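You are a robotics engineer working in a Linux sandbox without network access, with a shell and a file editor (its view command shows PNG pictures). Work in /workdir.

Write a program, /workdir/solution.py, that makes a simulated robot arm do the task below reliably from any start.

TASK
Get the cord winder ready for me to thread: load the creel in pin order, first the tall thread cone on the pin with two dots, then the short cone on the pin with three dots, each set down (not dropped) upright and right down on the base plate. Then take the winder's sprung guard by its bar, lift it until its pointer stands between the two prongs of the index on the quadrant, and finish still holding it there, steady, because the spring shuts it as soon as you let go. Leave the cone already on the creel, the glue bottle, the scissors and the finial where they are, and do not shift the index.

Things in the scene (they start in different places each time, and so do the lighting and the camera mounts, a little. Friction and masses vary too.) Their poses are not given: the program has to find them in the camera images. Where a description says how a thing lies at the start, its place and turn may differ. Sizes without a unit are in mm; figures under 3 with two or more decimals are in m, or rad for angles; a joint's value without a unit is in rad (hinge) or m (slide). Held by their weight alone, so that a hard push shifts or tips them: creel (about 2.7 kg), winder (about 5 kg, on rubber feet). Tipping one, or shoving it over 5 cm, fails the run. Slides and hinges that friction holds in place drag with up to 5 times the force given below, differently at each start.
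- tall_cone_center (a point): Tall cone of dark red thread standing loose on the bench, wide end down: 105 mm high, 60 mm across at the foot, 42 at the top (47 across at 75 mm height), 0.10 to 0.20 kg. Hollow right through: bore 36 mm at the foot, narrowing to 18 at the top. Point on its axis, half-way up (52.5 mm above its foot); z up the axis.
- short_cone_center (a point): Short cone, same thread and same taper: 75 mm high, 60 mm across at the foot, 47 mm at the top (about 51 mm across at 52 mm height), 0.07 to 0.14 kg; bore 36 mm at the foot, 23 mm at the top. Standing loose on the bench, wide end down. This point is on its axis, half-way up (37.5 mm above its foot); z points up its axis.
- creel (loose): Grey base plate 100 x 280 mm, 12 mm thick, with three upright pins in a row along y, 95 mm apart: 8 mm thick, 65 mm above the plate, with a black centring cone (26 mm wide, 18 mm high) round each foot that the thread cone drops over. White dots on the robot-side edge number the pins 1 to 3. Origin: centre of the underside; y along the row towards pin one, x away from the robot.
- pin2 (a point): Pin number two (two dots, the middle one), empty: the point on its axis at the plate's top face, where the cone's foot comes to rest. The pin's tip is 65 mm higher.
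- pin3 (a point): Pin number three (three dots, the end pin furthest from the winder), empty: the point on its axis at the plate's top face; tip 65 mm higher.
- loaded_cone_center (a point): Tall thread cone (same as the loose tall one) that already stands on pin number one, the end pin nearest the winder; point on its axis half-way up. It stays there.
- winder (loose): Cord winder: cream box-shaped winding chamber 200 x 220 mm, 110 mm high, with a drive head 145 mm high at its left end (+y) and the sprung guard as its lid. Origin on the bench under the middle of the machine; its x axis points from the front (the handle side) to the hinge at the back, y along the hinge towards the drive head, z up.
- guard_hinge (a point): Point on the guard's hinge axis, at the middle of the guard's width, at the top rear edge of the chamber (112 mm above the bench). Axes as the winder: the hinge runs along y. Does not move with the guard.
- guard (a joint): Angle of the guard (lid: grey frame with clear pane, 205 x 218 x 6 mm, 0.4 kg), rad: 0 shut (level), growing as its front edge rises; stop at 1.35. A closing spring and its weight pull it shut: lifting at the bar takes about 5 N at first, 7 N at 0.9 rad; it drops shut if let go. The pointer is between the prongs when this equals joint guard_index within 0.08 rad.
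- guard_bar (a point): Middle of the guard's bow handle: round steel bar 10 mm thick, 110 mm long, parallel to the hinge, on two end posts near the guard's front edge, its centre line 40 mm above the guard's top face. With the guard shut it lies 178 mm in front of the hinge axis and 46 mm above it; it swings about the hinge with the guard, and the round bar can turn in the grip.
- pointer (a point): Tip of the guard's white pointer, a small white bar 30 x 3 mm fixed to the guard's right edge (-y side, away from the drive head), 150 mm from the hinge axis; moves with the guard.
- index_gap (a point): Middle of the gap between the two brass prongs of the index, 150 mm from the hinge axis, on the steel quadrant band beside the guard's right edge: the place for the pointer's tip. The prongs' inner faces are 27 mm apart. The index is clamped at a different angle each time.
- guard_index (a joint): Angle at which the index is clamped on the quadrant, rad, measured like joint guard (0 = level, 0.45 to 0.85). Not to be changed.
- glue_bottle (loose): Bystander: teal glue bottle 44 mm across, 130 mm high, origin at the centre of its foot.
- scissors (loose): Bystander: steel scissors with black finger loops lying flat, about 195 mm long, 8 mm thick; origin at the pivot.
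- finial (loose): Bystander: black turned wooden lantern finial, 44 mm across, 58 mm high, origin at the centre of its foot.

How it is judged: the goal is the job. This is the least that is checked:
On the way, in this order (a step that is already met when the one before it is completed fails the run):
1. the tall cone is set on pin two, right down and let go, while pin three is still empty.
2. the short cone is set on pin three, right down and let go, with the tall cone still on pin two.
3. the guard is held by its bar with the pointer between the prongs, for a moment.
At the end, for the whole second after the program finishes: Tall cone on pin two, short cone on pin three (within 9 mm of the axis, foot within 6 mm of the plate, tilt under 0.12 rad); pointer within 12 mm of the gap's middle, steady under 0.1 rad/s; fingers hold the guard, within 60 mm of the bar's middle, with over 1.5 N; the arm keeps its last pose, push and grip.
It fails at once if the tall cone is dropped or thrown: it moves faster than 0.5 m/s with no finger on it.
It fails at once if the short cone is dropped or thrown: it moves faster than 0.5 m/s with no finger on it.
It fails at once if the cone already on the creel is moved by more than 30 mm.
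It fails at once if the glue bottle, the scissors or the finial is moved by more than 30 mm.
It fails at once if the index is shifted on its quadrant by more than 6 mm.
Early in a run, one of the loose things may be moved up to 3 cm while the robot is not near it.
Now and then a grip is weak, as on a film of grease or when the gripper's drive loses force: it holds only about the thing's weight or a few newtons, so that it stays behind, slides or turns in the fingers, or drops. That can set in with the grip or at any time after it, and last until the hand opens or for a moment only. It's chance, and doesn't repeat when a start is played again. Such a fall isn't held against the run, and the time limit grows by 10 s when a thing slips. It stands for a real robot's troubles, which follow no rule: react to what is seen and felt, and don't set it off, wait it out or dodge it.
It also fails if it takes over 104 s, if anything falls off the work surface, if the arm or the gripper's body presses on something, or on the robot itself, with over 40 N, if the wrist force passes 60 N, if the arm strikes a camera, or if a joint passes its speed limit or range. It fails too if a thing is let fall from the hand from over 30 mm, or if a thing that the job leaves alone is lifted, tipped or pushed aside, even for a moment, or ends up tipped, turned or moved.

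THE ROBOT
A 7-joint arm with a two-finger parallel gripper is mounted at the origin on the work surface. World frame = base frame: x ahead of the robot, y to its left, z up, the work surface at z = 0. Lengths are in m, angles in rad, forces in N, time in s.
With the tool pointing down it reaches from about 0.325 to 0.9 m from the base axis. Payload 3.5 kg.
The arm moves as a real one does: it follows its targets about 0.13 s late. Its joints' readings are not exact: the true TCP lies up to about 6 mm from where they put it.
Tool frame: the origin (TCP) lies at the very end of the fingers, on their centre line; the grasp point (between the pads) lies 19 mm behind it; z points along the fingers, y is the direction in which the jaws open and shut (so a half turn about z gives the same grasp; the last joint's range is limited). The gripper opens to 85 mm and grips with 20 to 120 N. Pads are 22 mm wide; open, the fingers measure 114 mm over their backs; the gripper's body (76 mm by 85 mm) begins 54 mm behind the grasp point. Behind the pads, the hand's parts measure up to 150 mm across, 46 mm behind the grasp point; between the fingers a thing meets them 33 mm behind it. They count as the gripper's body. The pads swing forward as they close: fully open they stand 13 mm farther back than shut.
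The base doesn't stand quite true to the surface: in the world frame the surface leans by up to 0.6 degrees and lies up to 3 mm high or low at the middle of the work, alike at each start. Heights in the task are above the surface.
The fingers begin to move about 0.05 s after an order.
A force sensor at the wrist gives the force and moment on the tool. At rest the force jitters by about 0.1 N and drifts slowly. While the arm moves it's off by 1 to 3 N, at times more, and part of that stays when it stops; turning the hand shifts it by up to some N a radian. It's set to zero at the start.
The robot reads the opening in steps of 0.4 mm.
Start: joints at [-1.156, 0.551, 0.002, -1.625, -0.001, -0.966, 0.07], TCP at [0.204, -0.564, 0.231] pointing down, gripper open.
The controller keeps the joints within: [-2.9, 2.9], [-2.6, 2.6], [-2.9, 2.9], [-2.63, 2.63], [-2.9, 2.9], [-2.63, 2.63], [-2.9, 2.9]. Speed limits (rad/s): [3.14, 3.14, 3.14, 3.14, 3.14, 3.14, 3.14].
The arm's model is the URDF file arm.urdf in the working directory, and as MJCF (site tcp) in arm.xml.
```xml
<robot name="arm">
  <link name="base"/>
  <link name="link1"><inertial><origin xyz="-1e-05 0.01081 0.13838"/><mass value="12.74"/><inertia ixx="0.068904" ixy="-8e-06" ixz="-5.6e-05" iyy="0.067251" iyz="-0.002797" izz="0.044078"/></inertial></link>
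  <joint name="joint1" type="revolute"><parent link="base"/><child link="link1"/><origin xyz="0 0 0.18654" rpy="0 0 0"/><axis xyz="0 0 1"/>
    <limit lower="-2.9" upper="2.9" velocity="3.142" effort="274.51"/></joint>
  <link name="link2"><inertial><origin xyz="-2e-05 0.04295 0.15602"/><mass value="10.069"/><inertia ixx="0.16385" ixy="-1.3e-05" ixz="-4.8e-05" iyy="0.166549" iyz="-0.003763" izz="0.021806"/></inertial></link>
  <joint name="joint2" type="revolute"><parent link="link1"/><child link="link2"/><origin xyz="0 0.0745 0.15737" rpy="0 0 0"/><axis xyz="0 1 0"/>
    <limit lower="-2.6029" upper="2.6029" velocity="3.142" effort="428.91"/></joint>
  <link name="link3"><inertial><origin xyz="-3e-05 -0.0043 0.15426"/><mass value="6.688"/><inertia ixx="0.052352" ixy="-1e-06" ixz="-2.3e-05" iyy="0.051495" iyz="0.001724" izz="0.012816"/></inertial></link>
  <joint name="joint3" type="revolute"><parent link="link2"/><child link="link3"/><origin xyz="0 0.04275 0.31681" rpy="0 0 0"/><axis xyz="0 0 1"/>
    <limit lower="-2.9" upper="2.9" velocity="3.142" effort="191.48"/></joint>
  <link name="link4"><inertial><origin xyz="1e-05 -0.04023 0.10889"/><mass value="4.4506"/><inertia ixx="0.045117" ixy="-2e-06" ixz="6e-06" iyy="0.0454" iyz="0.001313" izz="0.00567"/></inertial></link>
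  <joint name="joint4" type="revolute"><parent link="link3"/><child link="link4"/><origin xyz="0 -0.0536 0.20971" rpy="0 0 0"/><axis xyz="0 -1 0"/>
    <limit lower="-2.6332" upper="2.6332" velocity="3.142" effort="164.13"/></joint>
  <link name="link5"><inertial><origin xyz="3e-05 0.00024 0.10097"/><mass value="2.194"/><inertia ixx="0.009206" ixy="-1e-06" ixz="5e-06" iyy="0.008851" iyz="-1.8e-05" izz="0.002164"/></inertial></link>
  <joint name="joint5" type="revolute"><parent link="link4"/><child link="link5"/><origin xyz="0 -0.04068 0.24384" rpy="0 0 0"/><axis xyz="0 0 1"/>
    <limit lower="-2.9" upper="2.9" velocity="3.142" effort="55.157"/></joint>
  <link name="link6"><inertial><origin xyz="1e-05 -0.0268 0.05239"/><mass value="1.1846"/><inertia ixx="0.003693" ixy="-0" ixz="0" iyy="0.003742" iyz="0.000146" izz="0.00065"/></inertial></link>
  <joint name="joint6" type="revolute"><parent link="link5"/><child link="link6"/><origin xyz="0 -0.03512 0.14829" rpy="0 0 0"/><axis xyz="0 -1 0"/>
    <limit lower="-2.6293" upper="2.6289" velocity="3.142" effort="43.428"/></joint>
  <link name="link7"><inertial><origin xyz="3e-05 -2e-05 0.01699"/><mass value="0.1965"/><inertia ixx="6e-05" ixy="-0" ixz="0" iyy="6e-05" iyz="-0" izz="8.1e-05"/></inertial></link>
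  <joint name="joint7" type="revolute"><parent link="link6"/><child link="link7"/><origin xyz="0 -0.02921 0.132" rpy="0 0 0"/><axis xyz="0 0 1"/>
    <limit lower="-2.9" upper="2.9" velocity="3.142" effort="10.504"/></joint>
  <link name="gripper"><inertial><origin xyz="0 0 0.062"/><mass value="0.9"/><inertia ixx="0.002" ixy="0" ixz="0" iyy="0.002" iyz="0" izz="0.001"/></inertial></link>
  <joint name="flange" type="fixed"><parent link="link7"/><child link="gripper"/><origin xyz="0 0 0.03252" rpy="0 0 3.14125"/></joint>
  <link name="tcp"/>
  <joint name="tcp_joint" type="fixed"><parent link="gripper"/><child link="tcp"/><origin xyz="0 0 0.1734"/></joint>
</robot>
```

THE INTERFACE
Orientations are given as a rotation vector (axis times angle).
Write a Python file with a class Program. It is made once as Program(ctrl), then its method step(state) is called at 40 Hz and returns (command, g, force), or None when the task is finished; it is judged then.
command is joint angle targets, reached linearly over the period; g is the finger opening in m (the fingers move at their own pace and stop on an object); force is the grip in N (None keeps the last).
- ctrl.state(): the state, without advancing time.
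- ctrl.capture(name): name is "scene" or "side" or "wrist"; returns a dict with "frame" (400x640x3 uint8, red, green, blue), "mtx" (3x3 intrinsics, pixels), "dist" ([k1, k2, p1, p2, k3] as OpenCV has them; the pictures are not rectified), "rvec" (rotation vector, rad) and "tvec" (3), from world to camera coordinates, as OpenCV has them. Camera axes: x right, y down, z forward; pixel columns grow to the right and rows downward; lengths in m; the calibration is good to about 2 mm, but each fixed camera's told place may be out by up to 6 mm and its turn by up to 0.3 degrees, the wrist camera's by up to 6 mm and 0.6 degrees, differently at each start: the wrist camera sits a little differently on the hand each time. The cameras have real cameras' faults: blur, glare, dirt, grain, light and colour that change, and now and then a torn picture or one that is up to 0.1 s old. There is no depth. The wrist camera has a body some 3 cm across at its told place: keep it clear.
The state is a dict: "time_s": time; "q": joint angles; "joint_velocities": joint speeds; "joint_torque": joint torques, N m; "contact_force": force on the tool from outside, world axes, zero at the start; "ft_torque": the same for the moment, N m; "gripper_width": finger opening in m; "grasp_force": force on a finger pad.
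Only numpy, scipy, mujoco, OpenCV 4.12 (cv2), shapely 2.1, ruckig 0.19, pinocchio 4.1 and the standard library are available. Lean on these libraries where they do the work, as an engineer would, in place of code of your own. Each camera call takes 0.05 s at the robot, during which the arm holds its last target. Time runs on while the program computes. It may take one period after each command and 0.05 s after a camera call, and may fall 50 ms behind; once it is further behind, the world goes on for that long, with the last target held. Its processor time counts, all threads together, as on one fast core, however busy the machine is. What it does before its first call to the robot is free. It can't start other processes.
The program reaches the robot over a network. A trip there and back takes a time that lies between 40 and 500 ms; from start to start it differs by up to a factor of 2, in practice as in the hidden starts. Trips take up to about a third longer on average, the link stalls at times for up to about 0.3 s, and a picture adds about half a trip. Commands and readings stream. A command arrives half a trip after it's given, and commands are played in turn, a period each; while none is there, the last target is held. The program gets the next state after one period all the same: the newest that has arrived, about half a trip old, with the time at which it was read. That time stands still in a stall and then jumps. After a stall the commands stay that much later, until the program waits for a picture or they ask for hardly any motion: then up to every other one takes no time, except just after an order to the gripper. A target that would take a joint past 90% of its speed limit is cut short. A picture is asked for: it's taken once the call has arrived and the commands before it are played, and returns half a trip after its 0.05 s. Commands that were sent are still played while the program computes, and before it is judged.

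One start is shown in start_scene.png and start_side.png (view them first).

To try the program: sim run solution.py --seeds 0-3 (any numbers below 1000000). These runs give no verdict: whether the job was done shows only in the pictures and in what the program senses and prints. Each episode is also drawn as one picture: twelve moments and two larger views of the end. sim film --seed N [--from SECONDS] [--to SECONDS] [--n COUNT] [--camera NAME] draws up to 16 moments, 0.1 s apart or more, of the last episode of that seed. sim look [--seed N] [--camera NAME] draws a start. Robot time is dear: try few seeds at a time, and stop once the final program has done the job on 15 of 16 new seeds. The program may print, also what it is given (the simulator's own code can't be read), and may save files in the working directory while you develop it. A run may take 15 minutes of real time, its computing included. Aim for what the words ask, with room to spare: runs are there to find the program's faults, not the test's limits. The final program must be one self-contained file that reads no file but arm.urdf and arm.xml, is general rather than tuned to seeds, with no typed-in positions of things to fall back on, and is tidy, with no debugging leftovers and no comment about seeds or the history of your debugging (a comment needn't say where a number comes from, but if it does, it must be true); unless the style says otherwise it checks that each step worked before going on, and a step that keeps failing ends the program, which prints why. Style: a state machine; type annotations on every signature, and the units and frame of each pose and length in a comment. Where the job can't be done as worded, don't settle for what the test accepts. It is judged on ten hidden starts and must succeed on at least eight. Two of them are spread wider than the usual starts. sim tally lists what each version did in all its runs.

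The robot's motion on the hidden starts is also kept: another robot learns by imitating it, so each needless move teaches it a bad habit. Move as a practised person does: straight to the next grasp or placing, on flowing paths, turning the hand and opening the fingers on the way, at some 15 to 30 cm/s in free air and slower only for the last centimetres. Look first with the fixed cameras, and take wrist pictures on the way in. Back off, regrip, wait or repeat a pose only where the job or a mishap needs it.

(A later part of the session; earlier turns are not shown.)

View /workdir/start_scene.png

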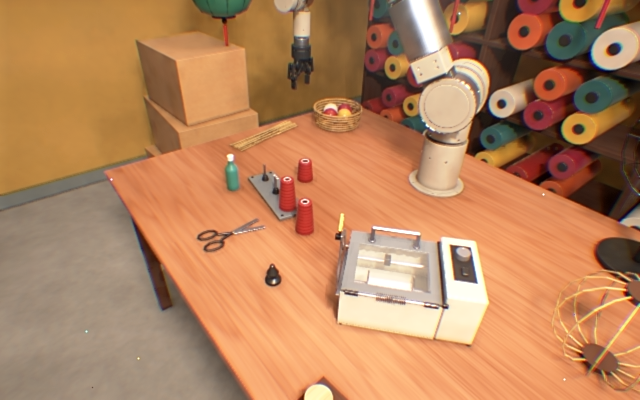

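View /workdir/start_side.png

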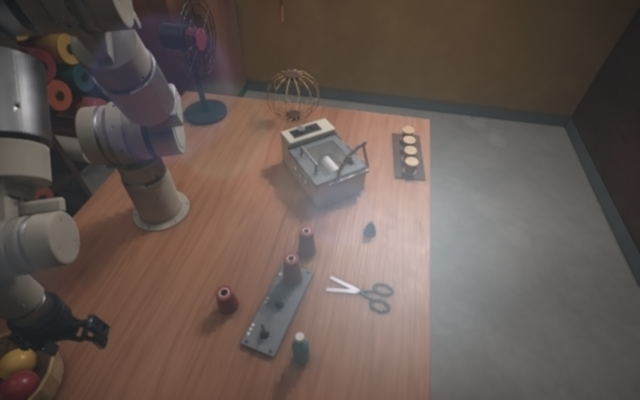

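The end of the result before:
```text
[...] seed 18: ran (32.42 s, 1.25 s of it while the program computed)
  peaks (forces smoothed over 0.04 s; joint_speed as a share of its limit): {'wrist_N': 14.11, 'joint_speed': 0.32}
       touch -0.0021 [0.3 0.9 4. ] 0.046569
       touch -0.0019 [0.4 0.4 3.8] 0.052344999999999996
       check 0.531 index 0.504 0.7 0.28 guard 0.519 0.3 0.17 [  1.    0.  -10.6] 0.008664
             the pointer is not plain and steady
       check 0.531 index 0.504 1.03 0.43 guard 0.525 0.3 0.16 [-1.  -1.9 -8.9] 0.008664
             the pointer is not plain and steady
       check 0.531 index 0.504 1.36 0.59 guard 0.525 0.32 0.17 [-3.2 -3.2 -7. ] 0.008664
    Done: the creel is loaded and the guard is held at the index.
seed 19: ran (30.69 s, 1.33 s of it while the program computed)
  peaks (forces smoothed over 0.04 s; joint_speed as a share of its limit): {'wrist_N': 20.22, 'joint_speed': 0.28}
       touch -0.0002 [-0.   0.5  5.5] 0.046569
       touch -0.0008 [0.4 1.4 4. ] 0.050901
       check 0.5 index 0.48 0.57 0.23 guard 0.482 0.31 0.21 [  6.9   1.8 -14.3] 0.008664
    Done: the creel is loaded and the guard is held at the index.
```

```bash
cd /workdir; python dev/lift.py 15 18; grep -E "refit|held|index 0|survey|mount|FIND" data/b1.txt | grep -v check | awk '{k=$1; if(k=="refit")k=$2; print k, $NF}' | sort | awk '{a[$1]=a[$1]" "$2} END{for(k in a)print k,a[k]}'; grep -A8 slipped data/b1.txt | cut -c1-120; grep "  index" data/b1.txt
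```

```bash
cd /workdir; ls -t pics | head -9; python - <<'E'
import cv2,glob,numpy as np
ims=[cv2.resize(cv2.imread(sorted(glob.glob(f'pics/film_*_{s}.png'))[-1])[675:],None,fx=.8,fy=.8,interpolation=cv2.INTER_AREA) for s in range(12,20)]
cv2.imwrite('pics/z1.png',np.vstack([np.hstack(ims[i:i+2]) for i in range(0,8,2)]))
E
```

View /workdir/pics/z1.png

```text
15
  24.99 ang -0.005 dr 4.1 dy 0.2 Frad 0.0 Ftan 0.0 Fy 0.0
  25.17 ang -0.006 dr 4.1 dy 0.2 Frad -3.4 Ftan 2.0 Fy -0.3
  25.32 ang -0.005 dr 4.1 dy 0.2 Frad -4.6 Ftan 1.1 Fy 0.7
  25.50 ang -0.004 dr 4.2 dy 0.2 Frad -7.4 Ftan -3.5 Fy -1.6
  25.66 ang 0.046 dr 4.3 dy 0.2 Frad -11.0 Ftan -9.5 Fy -1.8
  25.87 ang 0.185 dr 4.4 dy 0.1 Frad -9.5 Ftan -7.1 Fy -0.4
  25.96 ang 0.247 dr 4.5 dy 0.0 Frad -8.9 Ftan -6.6 Fy -1.1
  26.22 ang 0.412 dr 4.7 dy -0.2 Frad -3.7 Ftan -3.8 Fy -0.0
  26.36 ang 0.474 dr 4.9 dy -0.2 Frad -4.5 Ftan -2.8 Fy -0.9
  26.56 ang 0.544 dr 5.0 dy -0.3 Frad -0.2 Ftan -1.4 Fy 0.4
  27.08 ang 0.553 dr 5.1 dy -0.3 Frad -1.9 Ftan -1.6 Fy -0.2
  27.28 ang 0.553 dr 5.1 dy -0.3 Frad -1.9 Ftan -1.6 Fy -0.2
  27.44 ang 0.553 dr 5.1 dy -0.3 Frad -1.9 Ftan -1.5 Fy -0.2
  27.61 ang 0.554 dr 5.1 dy -0.3 Frad -2.4 Ftan -2.0 Fy -0.2
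  27.80 ang 0.567 dr 5.1 dy -0.3 Frad -1.2 Ftan -1.3 Fy 0.6
  27.98 ang 0.581 dr 5.1 dy -0.3 Frad 0.1 Ftan -1.2 Fy 0.6
  28.64 ang 0.582 dr 5.1 dy -0.3 Frad -0.3 Ftan -1.3 Fy 0.4
18
  26.36 ang 0.002 dr -0.4 dy 0.4 Frad 0.0 Ftan 0.0 Fy 0.0
  26.55 ang 0.003 dr -0.8 dy 0.4 Frad -2.3 Ftan -0.2 Fy 0.4
  26.68 ang 0.003 dr -0.8 dy 0.4 Frad -2.4 Ftan 0.2 Fy 0.4
  26.88 ang 0.003 dr -0.8 dy 0.3 Frad -4.5 Ftan -0.2 Fy 0.9
  27.04 ang 0.023 dr -0.6 dy 0.3 Frad -9.9 Ftan -7.0 Fy 1.0
  27.24 ang 0.142 dr -0.6 dy 0.2 Frad -11.4 Ftan -8.4 Fy 1.5
  27.43 ang 0.269 dr -0.3 dy 0.1 Frad -12.8 Ftan -6.9 Fy 0.9
  27.61 ang 0.390 dr 0.1 dy 0.1 Frad -12.2 Ftan -6.3 Fy -0.3
  27.77 ang 0.475 dr 0.4 dy 0.0 Frad -8.7 Ftan -6.4 Fy 0.3
  29.05 ang 0.530 dr 0.5 dy -0.1 Frad -3.8 Ftan -7.4 Fy 0.6
  29.73 ang 0.531 dr 0.4 dy -0.1 Frad -1.5 Ftan -7.4 Fy 0.5
  29.90 ang 0.531 dr 0.4 dy -0.1 Frad -1.6 Ftan -7.3 Fy 0.4
14.6  FIND_CONE
survey  0.84 0.85 0.87 0.94 1.03 1.14 1.17 1.46
edges  0.58 0.64 0.65 0.71 0.71 0.72 0.73 0.73 0.73 0.73 0.73 0.75 0.76 0.8 0.8 0.8 0.8 0.81 0.82 0.87
6.6  FIND_CONE
creel_edges  0.65 0.83 0.84 0.88 0.9 0.95 0.95 0.96 0.97
index  0.09 0.1 0.1 0.11 0.12 0.13 0.13 0.13
creel  0.87 0.9 0.95 0.95 0.97 0.97 1.0 1.0
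held  0.0 0.0 0.0 0.0 0.0 0.0 0.0 0.0 0.0 0.0 0.0 0.0 0.0 0.0 0.0021 0.0063
Done:  index. index. index. index. index. index. index. index.
mount  0.68 0.72 0.72 0.74 0.74 0.74 0.76 0.78
winder_edges  0.64 0.8 0.83 0.83 0.87 0.88 0.89 0.9
             the tall cone slipped from the fingers
      6.6 s  FIND_CONE
       refit edges [ 0.3934 -0.3888 -0.0023] [-0.7 -5.  -0.6] 0.0 [0. 0. 1.] 0.8
      6.8 s  REACH_CONE
       refit edges [ 0.3962 -0.383  -0.002 ] [2.8 5.8 0.4] 0.0 [0. 0. 1.] 0.71
      8.4 s  GRASP_CONE
       grip 0.046208 32.2 [1.4 0.7 8.8]
     10.1 s  CARRY
       held [ 1.9 -3.8  6.4] [-0.005  0.01   1.   ] 0.89 0.0063
--
             the short cone slipped from the fingers
     14.6 s  FIND_CONE
       refit edges [ 0.4818 -0.1703 -0.0038] [-2.3 -1.6 -1.1] 0.0 [0. 0. 1.] 0.72
     14.8 s  REACH_CONE
       refit edges [ 0.4831 -0.169  -0.0042] [ 1.3  1.2 -0.4] 0.0 [0. 0. 1.] 0.8
     16.1 s  GRASP_CONE
       grip 0.051984 31.9 [-0.6  0.7 10.5]
     17.9 s  CARRY
       held [-0.5 -1.1  1.5] [0.016 0.015 1.   ] 0.82 0.0
       index 0.714 0.24 0.09
       index 0.552 0.36 0.13
       index 0.63 0.31 0.13
       index 0.564 0.34 0.12
       index 0.834 0.24 0.1
       index 0.51 0.37 0.1
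       index 0.51 0.37 0.13
       index 0.48 0.35 0.11
```

```text
film_40_19.png
film_40_18.png
film_40_17.png
film_40_16.png
film_40_15.png
film_40_14.png
film_40_13.png
film_40_12.png
film_32_7.png
```

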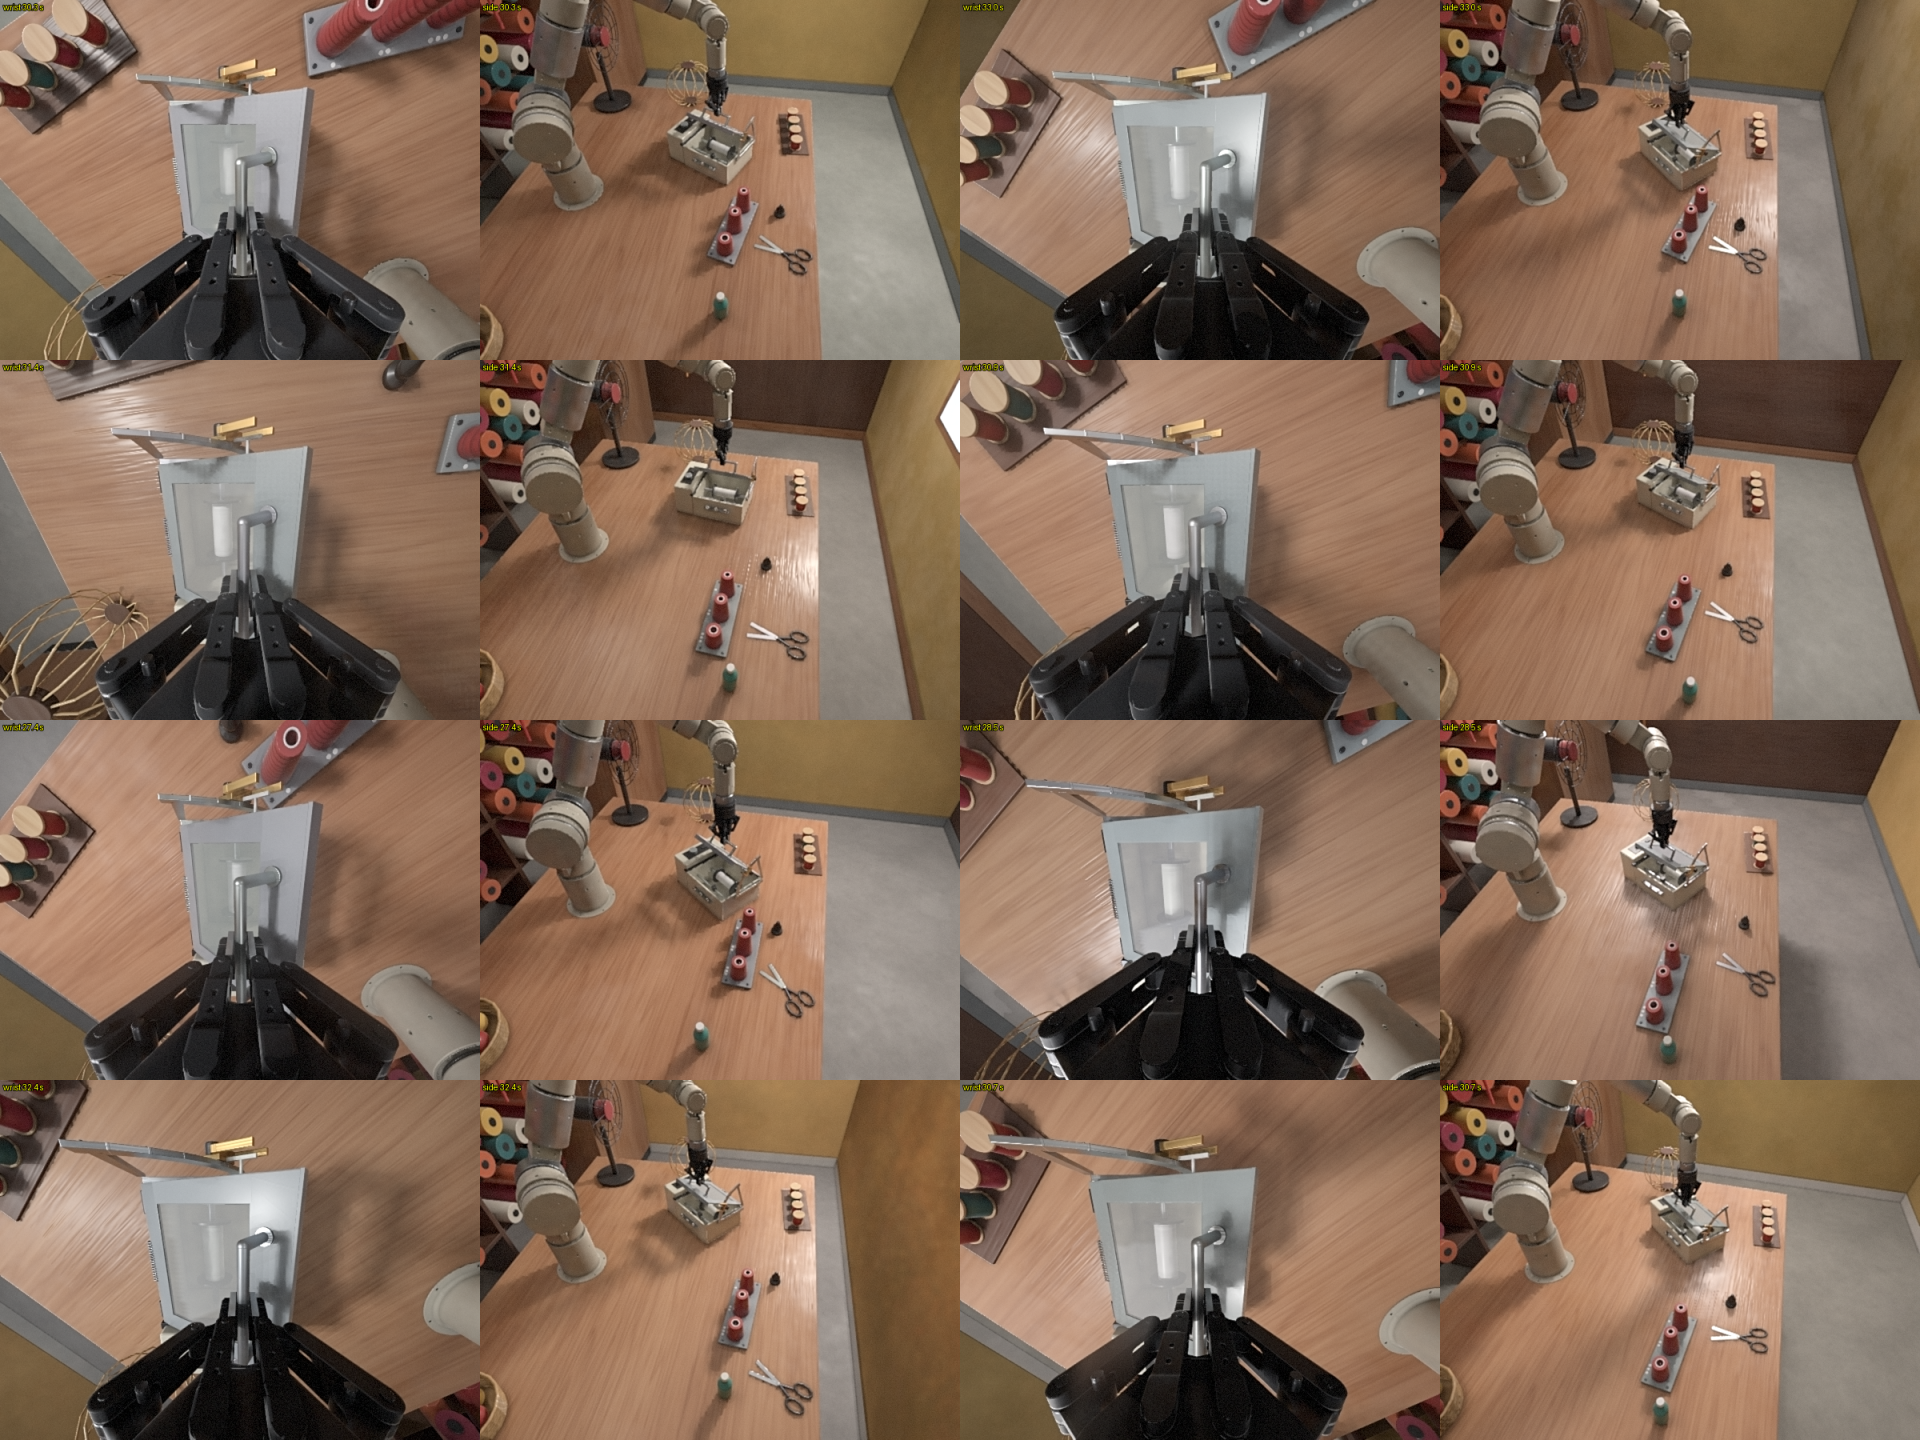

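```bash
cd /workdir && wc -l solution.py && sed -n 1,480p solution.py
```

```bash
cd /workdir && sed -n 481,900p solution.py
```

```bash
cd /workdir && sed -n '901,$p' solution.py
```

```text
1525 solution.py
"""Load the creel with two thread cones, then lift the winder's guard to its index.

Units are m, rad, s and N; the edge models alone are written in mm. Poses are in the
world (robot base) frame unless a comment names another. Things are found by fitting
edge models to pictures: roughly in the fixed cameras, then finely in the wrist camera.
"""
from __future__ import annotations

import itertools
from collections.abc import Callable, Generator, Iterable, Iterator, Sequence
from dataclasses import dataclass
from enum import Enum, auto
from functools import partial
from typing import Any

import cv2
import mujoco
import numpy as np
import ruckig
import shapely
from scipy.interpolate import BSpline, CubicSpline
from scipy.ndimage import gaussian_filter1d, maximum_filter1d
from scipy.spatial import KDTree
from scipy.spatial.transform import Rotation, Slerp

Array = np.ndarray
Command = tuple[Array, float, float]  # joint targets (rad), opening (m), grip (N)

cv2.setNumThreads(1)

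MM = 1e-3
UP = np.array([0.0, 0.0, 1.0])


# ---------------------------------------------------------------- geometry

@dataclass(frozen=True)
class Pose:
    """A frame in its parent frame: origin p (m) and rotation matrix r."""
    p: Array
    r: Array

    @staticmethod
    def level(p: Sequence[float], yaw: float = 0.0) -> Pose:
        """Frame at p (m) with z up, turned by yaw (rad)."""
        return Pose(np.array(p, float), turn(UP * yaw))

    @property
    def yaw(self) -> float:
        return float(np.arctan2(self.r[1, 0], self.r[0, 0]))

    def to_parent(self, points: Array) -> Array:
        return np.asarray(points) @ self.r.T + self.p

    def to_local(self, points: Array) -> Array:
        return (np.asarray(points) - self.p) @ self.r

    def moved(self, step: Array) -> Pose:
        """Shifted by step[:3] (m) and turned by the rotation vector step[3:], parent axes."""
        return Pose(self.p + step[:3], turn(step[3:]) @ self.r)

    def __matmul__(self, child: Pose) -> Pose:
        return Pose(self.to_parent(child.p), self.r @ child.r)

    def inverse(self) -> Pose:
        return Pose(-self.p @ self.r, self.r.T)


def turn(rotvec: Sequence[float]) -> Array:
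    """Rotation matrix of a rotation vector (rad)."""
    return cv2.Rodrigues(np.asarray(rotvec, float))[0]


def unit(v: Array) -> Array:
    return v / (np.linalg.norm(v, axis=-1, keepdims=True) + 1e-12)


def wrap(angle: float | Array) -> float | Array:
    return (angle + np.pi) % (2 * np.pi) - np.pi


def grid(*axes: Iterable[float]) -> Array:
    """All combinations of the axes' values, one per row."""
    return np.stack(np.meshgrid(*axes, indexing="ij"), -1).reshape(-1, len(axes))


def span(half: float, step: float) -> Array:
    """Values from -half to half, step apart, zero among them."""
    n = round(half / step)
    return np.arange(-n, n + 1) * step


# ---------------------------------------------------------------- edge models
# An edge model is an (n, 2, 3) array: a point (m) and a unit tangent per sample,
# in the thing's own frame. The builders take their lengths in mm.

def polyline(*corners: Sequence[float], step: float = 8.0) -> Array:
    pieces = []
    for a, b in itertools.pairwise(np.array(corners, float)):
        n = max(1, round(np.linalg.norm(b - a) / step))
        points = a + np.outer((np.arange(n) + 0.5) / n, b - a)
        pieces.append(np.stack([points * MM, np.tile(unit(b - a), (n, 1))], 1))
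    return np.concatenate(pieces)


def rectangle(x0: float, x1: float, y0: float, y1: float, z: float, step: float = 8.0) -> Array:
    return polyline((x0, y0, z), (x1, y0, z), (x1, y1, z), (x0, y1, z), (x0, y0, z), step=step)


def circle(centre: Sequence[float], radius: float, n: int) -> Array:
    a = (np.arange(n) + 0.5) * 2 * np.pi / n
    radial = np.stack([np.cos(a), np.sin(a), 0 * a], 1)
    return np.stack([(centre + radius * radial) * MM, np.cross(UP, radial)], 1)


def placed(edges: Array, pose: Pose) -> Array:
    """The edges in the parent frame of pose."""
    return np.stack([pose.to_parent(edges[:, 0]), edges[:, 1] @ pose.r.T], 1)


def flanks(a: Sequence[float], b: Sequence[float], ra: float, rb: float, eye: Array,
           step: float = 8.0) -> Array:
    """Outline, seen from eye (m), of a round part from a to b (mm) with radii ra, rb (mm)."""
    a, b = np.array(a, float), np.array(b, float)
    axis, sight = unit(b - a), eye / MM - a
    height = sight @ axis
    across = sight - height * axis
    cos = (ra + (rb - ra) * height / np.linalg.norm(b - a)) / (np.linalg.norm(across) + 1e-9)
    if abs(cos) > 0.9:
        return np.empty((0, 2, 3))
    near, side = cos * unit(across), np.sqrt(1 - cos**2) * np.cross(axis, unit(across))
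    return np.concatenate([polyline(a + ra * d, b + rb * d, step=step)
                           for d in (near + side, near - side)])


def unhidden(edges: Array, eye: Array, boxes: Iterable[Sequence[Sequence[float]]]) -> Array:
    """Mask of the samples that no box (low and high corner, mm) hides from eye (m)."""
    seen = np.ones(len(edges), bool)
    sight = edges[:, 0] - eye + 1e-12
    for box in boxes:
        t = (np.array(box)[:, None] * MM - eye) / sight
        enter, leave = t.min(0).max(1), t.max(0).min(1)
        seen &= (enter > leave) | (enter > 1) | (leave < 0)
    return seen


Model = Callable[[Array], Array]  # eye (m, in the thing's frame) -> the edges it sees


@dataclass(frozen=True)
class Cone:
    """A thread cone, sizes in mm. Frame: centre of the foot, z up the axis."""
    name: str
    height: float
    top: float   # outer radius at the top
    bore: float  # inner radius at the top
    foot: float = 30.0

    def edges(self, eye: Array) -> Array:
        top = (0, 0, self.height)
        parts = [flanks((0, 0, 0), top, self.foot, self.top, eye)]
        for centre, outer, bore, faces_eye in (((0, 0, 0), self.foot, 18, eye[2] < 0),
                                               (top, self.top, self.bore, eye[2] > self.height * MM)):
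            rim = circle(centre, outer, 24)
            if faces_eye:  # the end of the white core shows
                parts += [rim, circle(centre, bore, 16), circle(centre, bore + 3, 16)]
            else:
                parts.append(rim[unit(rim[:, 0, :2]) @ unit(eye[:2]) > -0.05])
        return np.concatenate(parts)

    def lying(self, middle: Array, heading: float) -> Pose:
        """Pose on its side, over middle (m), with its top towards heading (rad)."""
        droop = np.arctan((self.foot - self.top) / self.height)
        r = turn(UP * heading) @ turn((0, np.pi / 2 + droop, 0))
        return Pose(middle - r[:, 2] * (1, 1, 0) * self.height * MM / 2 + UP * self.foot * MM, r)

    def slid(self, narrowed: float) -> float:
        """How far (m) it has slid out of fingers whose opening has narrowed by this much (m)."""
        return narrowed / 2 * self.height / (self.foot - self.top)


TALL = Cone("tall cone", 105, 21, 9)
SHORT = Cone("short cone", 75, 23.5, 11.5)

# Creel frame: centre of the plate's underside, y towards pin one, x away from the robot.
PLATE_TOP, PIN_TOP = 0.012, 0.077  # m
PINS = {n: np.array([0.0, 0.095 * (2 - n), PLATE_TOP]) for n in (1, 2, 3)}  # m, creel frame
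PLATE = np.concatenate([rectangle(-50, 50, -140, 140, 12)] + [
    circle((-41, 95 * (2 - n) + 14 * (k - (n - 1) / 2), 12.5), 4.5, 6)
    for n in (1, 2, 3) for k in range(n)])


def creel_edges(eye: Array, loaded: Sequence[int] = (1,)) -> Array:
    """The creel with a tall cone on each of the loaded pins."""
    bare = [PLATE]
    cones, boxes = [], []
    for n, pin in PINS.items():
        at = pin / MM
        if n in loaded:
            cones.append(placed(TALL.edges(eye - pin), Pose.level(pin)))
            boxes.append((at + (-25, -25, 1), at + (25, 25, 105)))
        else:
            bare += [circle(at, 13, 12), flanks(at + 20 * UP, at + 62 * UP, 4, 4, eye)]
    edges = np.concatenate(bare)
    return np.concatenate([edges[unhidden(edges, eye, boxes)]] + cones)


# Winder frame: on the bench under the middle of the guard, x from the handle to the
# hinge, y towards the drive head. Sizes that the task omits were measured in pictures.
HINGE = np.array([0.100, 0.0, 0.112])  # m, winder frame
BAR = np.array([-0.178, 0.0, 0.046])   # m from the hinge with the guard shut, winder axes
WINDER_BOXES = (((-98, -108, 7), (98, 108, 115)), ((-98, 114, 7), (98, 188, 142)))  # mm
GUARD = np.concatenate([
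    rectangle(-106.5, 97.5, -108.5, 108.5, 118),     # frame
    rectangle(-61, 71.5, -83, 83, 118)])          # pane
POINTER = rectangle(-65, -35, -124, -121, 113.5, step=3)
HOUSING = np.concatenate([
    rectangle(-98, 99, 111, 193, 144),         # top of the drive head
    rectangle(-70, 49, 128.5, 177.5, 146),     # its black panel
    rectangle(-99, 99, -109, 193, 5),          # foot
    *(polyline((x, y, 5), (x, y, 110)) for x in (-99, 99) for y in (-109, 193))])


def winder_edges(eye: Array) -> Array:
    """The winder with its guard shut."""
    bar = (HINGE + BAR) / MM
    edges = np.concatenate([GUARD, POINTER[::2], HOUSING,
                            flanks(bar - (0, 50, 0), bar + (0, 50, 0), 5, 5, eye, 5)])
    return edges[unhidden(edges, eye, WINDER_BOXES)]


def swung(angle: float) -> Pose:
    """Frame on the hinge that has turned with the guard by angle (rad), in the winder frame."""
    return Pose(HINGE, turn((0, angle, 0)))


def index_edges(eye: Array) -> Array:
    """The two prongs and their slider, in the frame swung(index angle).

    The short edges are sampled closely, as they tell most about the angle from above.
    """
    tip, y0, y1 = -166.5, -133, -126
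    parts = [polyline((-133, y0, 13), (-133, y0, -13), step=3),
             polyline((-133, y0, -14), (-133, -120, -14), step=1.5)]
    cores = []
    for root, low, high in ((-126, 13.5, 17), (-133, -17, -13.5)):
        parts += [polyline((tip, y, high), (root, y, high), step=3) for y in (y0, y1)]
        parts += [polyline((x, y0, z), (x, y1, z), step=1)
                  for x, z in ((tip, high), (tip, low), (root, high))]
        cores.append(((tip + 0.1, y0 + 0.1, low + 0.1), (root - 0.1, y1 - 0.1, high - 0.1)))
    edges = np.concatenate(parts)
    return edges[unhidden(edges, eye, cores)]


def guard_edges(eye: Array) -> Array:
    """The guard's frame, bar and pointer, in the frame swung(guard angle)."""
    bar = BAR / MM
    return np.concatenate([
        placed(np.concatenate([GUARD, POINTER]), swung(0.0).inverse()),
        flanks(bar - (0, 50, 0), bar, 5, 5, eye, 3),
        *(polyline((x, -124, 1.5), (x, -121, 1.5), step=0.5) for x in (-165, -135)),     # its ends
        *(polyline((x, -120, 1.5), (x, -110, 1.5), step=1) for x in (-151.5, -148.5))])  # its stem


def bottle_edges(eye: Array) -> Array:
    """The glue bottle. Frame: centre of the foot, z up."""
    rim = circle((0, 0, 0), 22, 24)
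    return np.concatenate([
        rim[unit(rim[:, 0]) @ unit(eye) > 0], circle((0, 0, 130), 10, 16),
        flanks((0, 0, 0), (0, 0, 80), 22, 22, eye, 5), flanks((0, 0, 112), (0, 0, 130), 10, 10, eye, 5)])


def finial_edges(eye: Array) -> Array:
    """The finial, roughly. Frame: centre of the foot, z up."""
    return np.concatenate([circle((0, 0, 18), 22, 24), circle((0, 0, 54), 5, 8)])


def pad_edges(eye: Array) -> Array:
    """Outline of the fully open pads as the wrist camera sees it, in the tool frame."""
    return np.concatenate([
        polyline((11, s * 49.5, -22), (11, s * 49.5, -13), (11, s * 42.5, -13),
                 (-11, s * 42.5, -13), (-11, s * 42.5, -42), step=1.5) for s in (-1, 1)])


# ---------------------------------------------------------------- pictures

class View:
    """One picture, rectified, with its camera's pose and its edge directions."""

    def __init__(self, shot: dict[str, Any], camera: Pose | None = None) -> None:
        self.k = np.array(shot["mtx"], float)
        self.camera = camera or told_camera(shot)
        self.hand: tuple[Pose, list] | None = None  # tool pose and the boxes (mm) that block the view
        frame = shot["frame"]
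        if np.any(shot["dist"]):
            frame = cv2.undistort(frame, self.k, np.array(shot["dist"], float))
        self.rgb = cv2.GaussianBlur(frame.astype(np.float32), (0, 0), 0.7)
        # Brightness and two colour differences, after a square root that lifts the shadows.
        mix = np.array([[0.25, 0.25, 0.25], [1, -1, 0], [0, 1, -1]], np.float32)
        tones = cv2.transform(cv2.sqrt(self.rgb + 4), mix)
        gx, gy = (cv2.Sobel(tones, cv2.CV_32F, *d) for d in ((1, 0), (0, 1)))
        ones = np.ones((1, 3), np.float32)
        xx, yy, xy = (cv2.transform(a * b, ones) for a, b in ((gx, gx), (gy, gy), (gx, gy)))
        strength = cv2.sqrt(xx + yy) + 1e-3
        self.floor = 2.0 * float(np.quantile(strength[::4, ::4], 0.6)) + 0.1
        # Edge strength as a vector at twice the edge normal's angle: blind to the edge's sign.
        self.sharp = cv2.merge([(xx - yy) / strength, 2 * xy / strength])
        self.soft = self.sharp / (strength + self.floor)[..., None]
        self.blurred: dict[float, Array] = {}

    def project(self, points: Array) -> Array:
        """Pixel positions of world points (m)."""
        h = self.camera.to_local(points) @ self.k.T
        return h[..., :2] / np.maximum(h[..., 2:], 1e-3)

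    def edges_seen(self, model: Model, pose: Pose) -> Array:
        """The model's samples, in its own frame, that neither it nor the hand hides."""
        edges = model(pose.to_local(self.camera.p))
        if self.hand:
            tool, boxes = self.hand
            edges = edges[unhidden(placed(edges, tool.inverse() @ pose),
                                   tool.to_local(self.camera.p), boxes)]
        return edges

    def in_frame(self, pixels: Array) -> Array:
        return np.all((pixels > 4) & (pixels < np.array(self.rgb.shape[1::-1]) - 5), 1)

    def shows(self, model: Model, pose: Pose) -> bool:
        """Whether most of the thing is in the picture."""
        seen = self.in_frame(self.project(pose.to_parent(self.edges_seen(model, pose)[:, 0])))
        return bool(seen.sum() > 0.6 * len(model(pose.to_local(self.camera.p))))

    def support(self, edges: Array, shifts: Array, blur: float) -> Array:
        """How well world edges lie on the picture's (0 to 1), for each shift (m); blur in px."""
        if len(edges) == 0:
            return np.zeros(len(shifts))
        if blur not in self.blurred:
            wide = cv2.blur(self.soft, (int(8 * blur) + 9,) * 2)  # wood grain
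            self.blurred[blur] = cv2.GaussianBlur(self.soft, (0, 0), blur) - wide
        to_pixels = self.camera.r @ self.k.T
        points, tangents, moves = (np.float32(a @ to_pixels).T for a in
                                   (edges[:, 0] - self.camera.p, edges[:, 1], shifts))
        out = []
        for part in np.array_split(moves, len(shifts) // 400 + 1, axis=1):
            u, v, depth = part[:, :, None] + points[:, None]
            depth = np.maximum(depth, 1e-3)
            u, v = u / depth, v / depth
            du, dv = tangents[0] - u * tangents[2], tangents[1] - v * tangents[2]
            field = cv2.remap(self.blurred[blur], u, v, cv2.INTER_LINEAR)
            along = field[..., 0] * (dv * dv - du * du) - field[..., 1] * (2 * du * dv)
            out.append((along / (du * du + dv * dv + 1e-9)).mean(1))
        return np.concatenate(out)

    def search(self, model: Model, pose: Pose, reach: float, step: float,
               yaws: Iterable[float] = (0.0,), blur: float = 1.5) -> Pose:
        """The best supported pose within reach (m) of pose, turned by one of yaws (rad)."""
        shifts = grid(span(reach, step), span(reach, step), [0.0])
        edges = self.edges_seen(model, pose)
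        turned = [Pose(pose.p, turn(UP * yaw) @ pose.r) for yaw in yaws]
        scores = np.array([self.support(placed(edges, t), shifts, blur) for t in turned])
        i, j = np.unravel_index(scores.argmax(), scores.shape)
        return Pose(pose.p + shifts[j], turned[i].r)

    def fit(self, model: Model, pose: Pose, doubt: Sequence[float],
            reaches: Sequence[float] = (4, 3, 2, 2)) -> tuple[Pose, float]:
        """Pull the model onto the nearest edges; return its pose and the share that found one.

        doubt: how far pose may be out along (m) and about (rad) the world axes.
        reaches: how far (px) to look across each sample in each round.
        """
        doubt = np.array(doubt, float)
        total = np.zeros(6)  # the correction so far, in units of doubt
        share = 0.0
        for reach in reaches:
            edges = placed(self.edges_seen(model, pose), pose)
            at = self.project(edges[:, 0])
            inside = self.in_frame(at)
            if inside.sum() < 12:
                return pose, 0.0
            (points, tangents), at = edges[inside].transpose(1, 0, 2), at[inside]
            normal = unit(self.project(points + MM * tangents) - at)[:, ::-1] * (1, -1)
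            offsets = span(reach + 0.25, 0.25)
            probes = np.float32(at[:, None] + offsets[:, None] * normal[:, None])
            field = cv2.remap(self.sharp, probes, None, cv2.INTER_CUBIC)
            nx, ny = normal.T[..., None]
            profile = field[..., 0] * (nx * nx - ny * ny) + field[..., 1] * 2 * nx * ny
            mid = profile[:, 1:-1]
            peaks = np.where((mid >= profile[:, :-2]) & (mid >= profile[:, 2:]) & (mid > 0), mid, 0)
            peaks = peaks / (peaks + self.floor)
            best = (peaks * np.exp(-0.5 * (offsets[1:-1] / reach) ** 2)).argmax(1)
            gap, trust = offsets[1:-1][best], peaks[np.arange(len(best)), best]
            motions = [np.tile(a, (len(points), 1)) for a in np.eye(3)]
            motions += [np.cross(a, points - pose.p) for a in np.eye(3)]
            jacobian = np.stack([((self.project(points + 1e-4 * m) - at) * normal).sum(1) / 1e-4
                                 for m in motions], 1) * doubt
            step = np.zeros(6)
            for _ in range(6):
                miss = gap - jacobian @ step
                weighted = jacobian.T * (trust**2 / (1 + (miss / (0.35 * reach)) ** 2))
                step = np.linalg.solve(weighted @ jacobian + np.eye(6), weighted @ gap - total)
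            total += step
            pose = pose.moved(step * doubt)
            share = float(np.mean((trust > 0.35) & (np.abs(miss) < 1.0)))
        return pose, share

    def redness(self) -> Array:
        """Colour across the bench's hue, in units of its spread: red above 0, teal below."""
        red, green, blue = cv2.split(self.rgb)
        light = (red + green + blue) / 3
        bench = WORK_AREA[::40]
        a, b, typical = (float(np.median(self.sample(c, bench)))
                         for c in (red - green, green - blue, light))
        tint = ((red - green) * b - (green - blue) * a) / (light + 0.25 * typical + 1)
        tint = cv2.GaussianBlur(tint, (0, 0), 1.2)
        tint -= cv2.blur(tint, (61, 61))
        spread = np.quantile(np.abs(self.sample(tint, bench)), 0.7)
        return np.tanh(tint / (8 * float(spread) + 1e-6))

    def greyness(self) -> Array:
        """1 at and near pixels that lack the colour of the wood around them, else 0."""
        red, _, blue = cv2.split(cv2.GaussianBlur(self.rgb, (0, 0), 0.8))
        warmth = red - blue
        return cv2.dilate(np.float32(warmth < 0.5 * cv2.blur(warmth, (41, 41))), np.ones((5, 5)))

    def sample(self, image: Array, points: Array) -> Array:
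        """Values of an image made from this picture at world points (m); 0 outside it."""
        pixels = np.float32(self.project(points))
        return cv2.remap(image, pixels.reshape(-1, *pixels.shape[-2:]), None,
                         cv2.INTER_LINEAR).reshape(pixels.shape[:-1])

    def darkness(self) -> Array:
        """How much darker than its surroundings each pixel is: 0 the same, 1 black."""
        red = self.rgb[..., 0]
        return 1 - red / (cv2.blur(red, (41, 41)) + 1)


def told_camera(shot: dict[str, Any]) -> Pose:
    """The camera's pose as the robot reports it."""
    return Pose(np.array(shot["tvec"], float).ravel(), turn(np.ravel(shot["rvec"]))).inverse()


# ---------------------------------------------------------------- finding things

def bench_points(step: float) -> Array:
    """Points (m) on the bench ahead of the robot and within its reach, step (m) apart."""
    points = grid(np.arange(0.2, 0.9, step), span(0.6, step), [0.0])
    distance = np.linalg.norm(points, axis=1)
    return points[(distance > 0.3) & (distance < 0.9)]


WORK_AREA = bench_points(0.006)
ROUGH = (0.01, 0.01, 0, 0, 0, 0.05)  # doubt of a thing on the bench in a fixed camera (m, rad)


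def blob_scores(view: View, tint: Array, feet: Array, height: float, radius: float) -> Array:
    """How much an upright thing (height, radius in m) on each of feet (m) stands out in tint."""
    sight = unit((feet - view.camera.p) * (1, 1, 0))
    side = np.cross(UP, sight) * radius
    inner = [feet + UP * height * h + side * s for h in (0.05, 0.35, 0.65, 0.9) for s in (-0.6, 0.6)]
    outer = [feet + UP * height * h + side * s for h in (0.2, 0.7) for s in (-1.6, 1.6)]
    outer += [feet + UP * height + sight * radius * 1.6, feet - sight * radius * 1.8]
    inside, outside = (view.sample(tint, np.array(p)).mean(0) for p in (inner, outer))
    return inside - 0.7 * np.maximum(outside, 0)


def peaks_of(points: Array, scores: Array, count: int, apart: float) -> list[int]:
    """Indices of the count best points that lie at least apart (m) from each other."""
    scores, found = scores.copy(), []
    for _ in range(count):
        found.append(int(scores.argmax()))
        scores[np.linalg.norm(points - points[found[-1]], axis=1) < apart] = -np.inf
    return found


def agreed(views: Sequence[View], model: Model, pose: Pose) -> tuple[Pose, float]:
    """Fit in each fixed camera apart, as each is a little out, and average the poses."""
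    fits = [v.fit(model, v.search(model, pose, 0.012, 0.003, blur=1.0), ROUGH, (3, 2, 2)) for v in views]
    weights = np.array([share**4 + 1e-6 for _, share in fits])
    p = np.average([f.p for f, _ in fits], 0, weights)
    yaw = pose.yaw + np.average([wrap(f.yaw - pose.yaw) for f, _ in fits], 0, weights)
```

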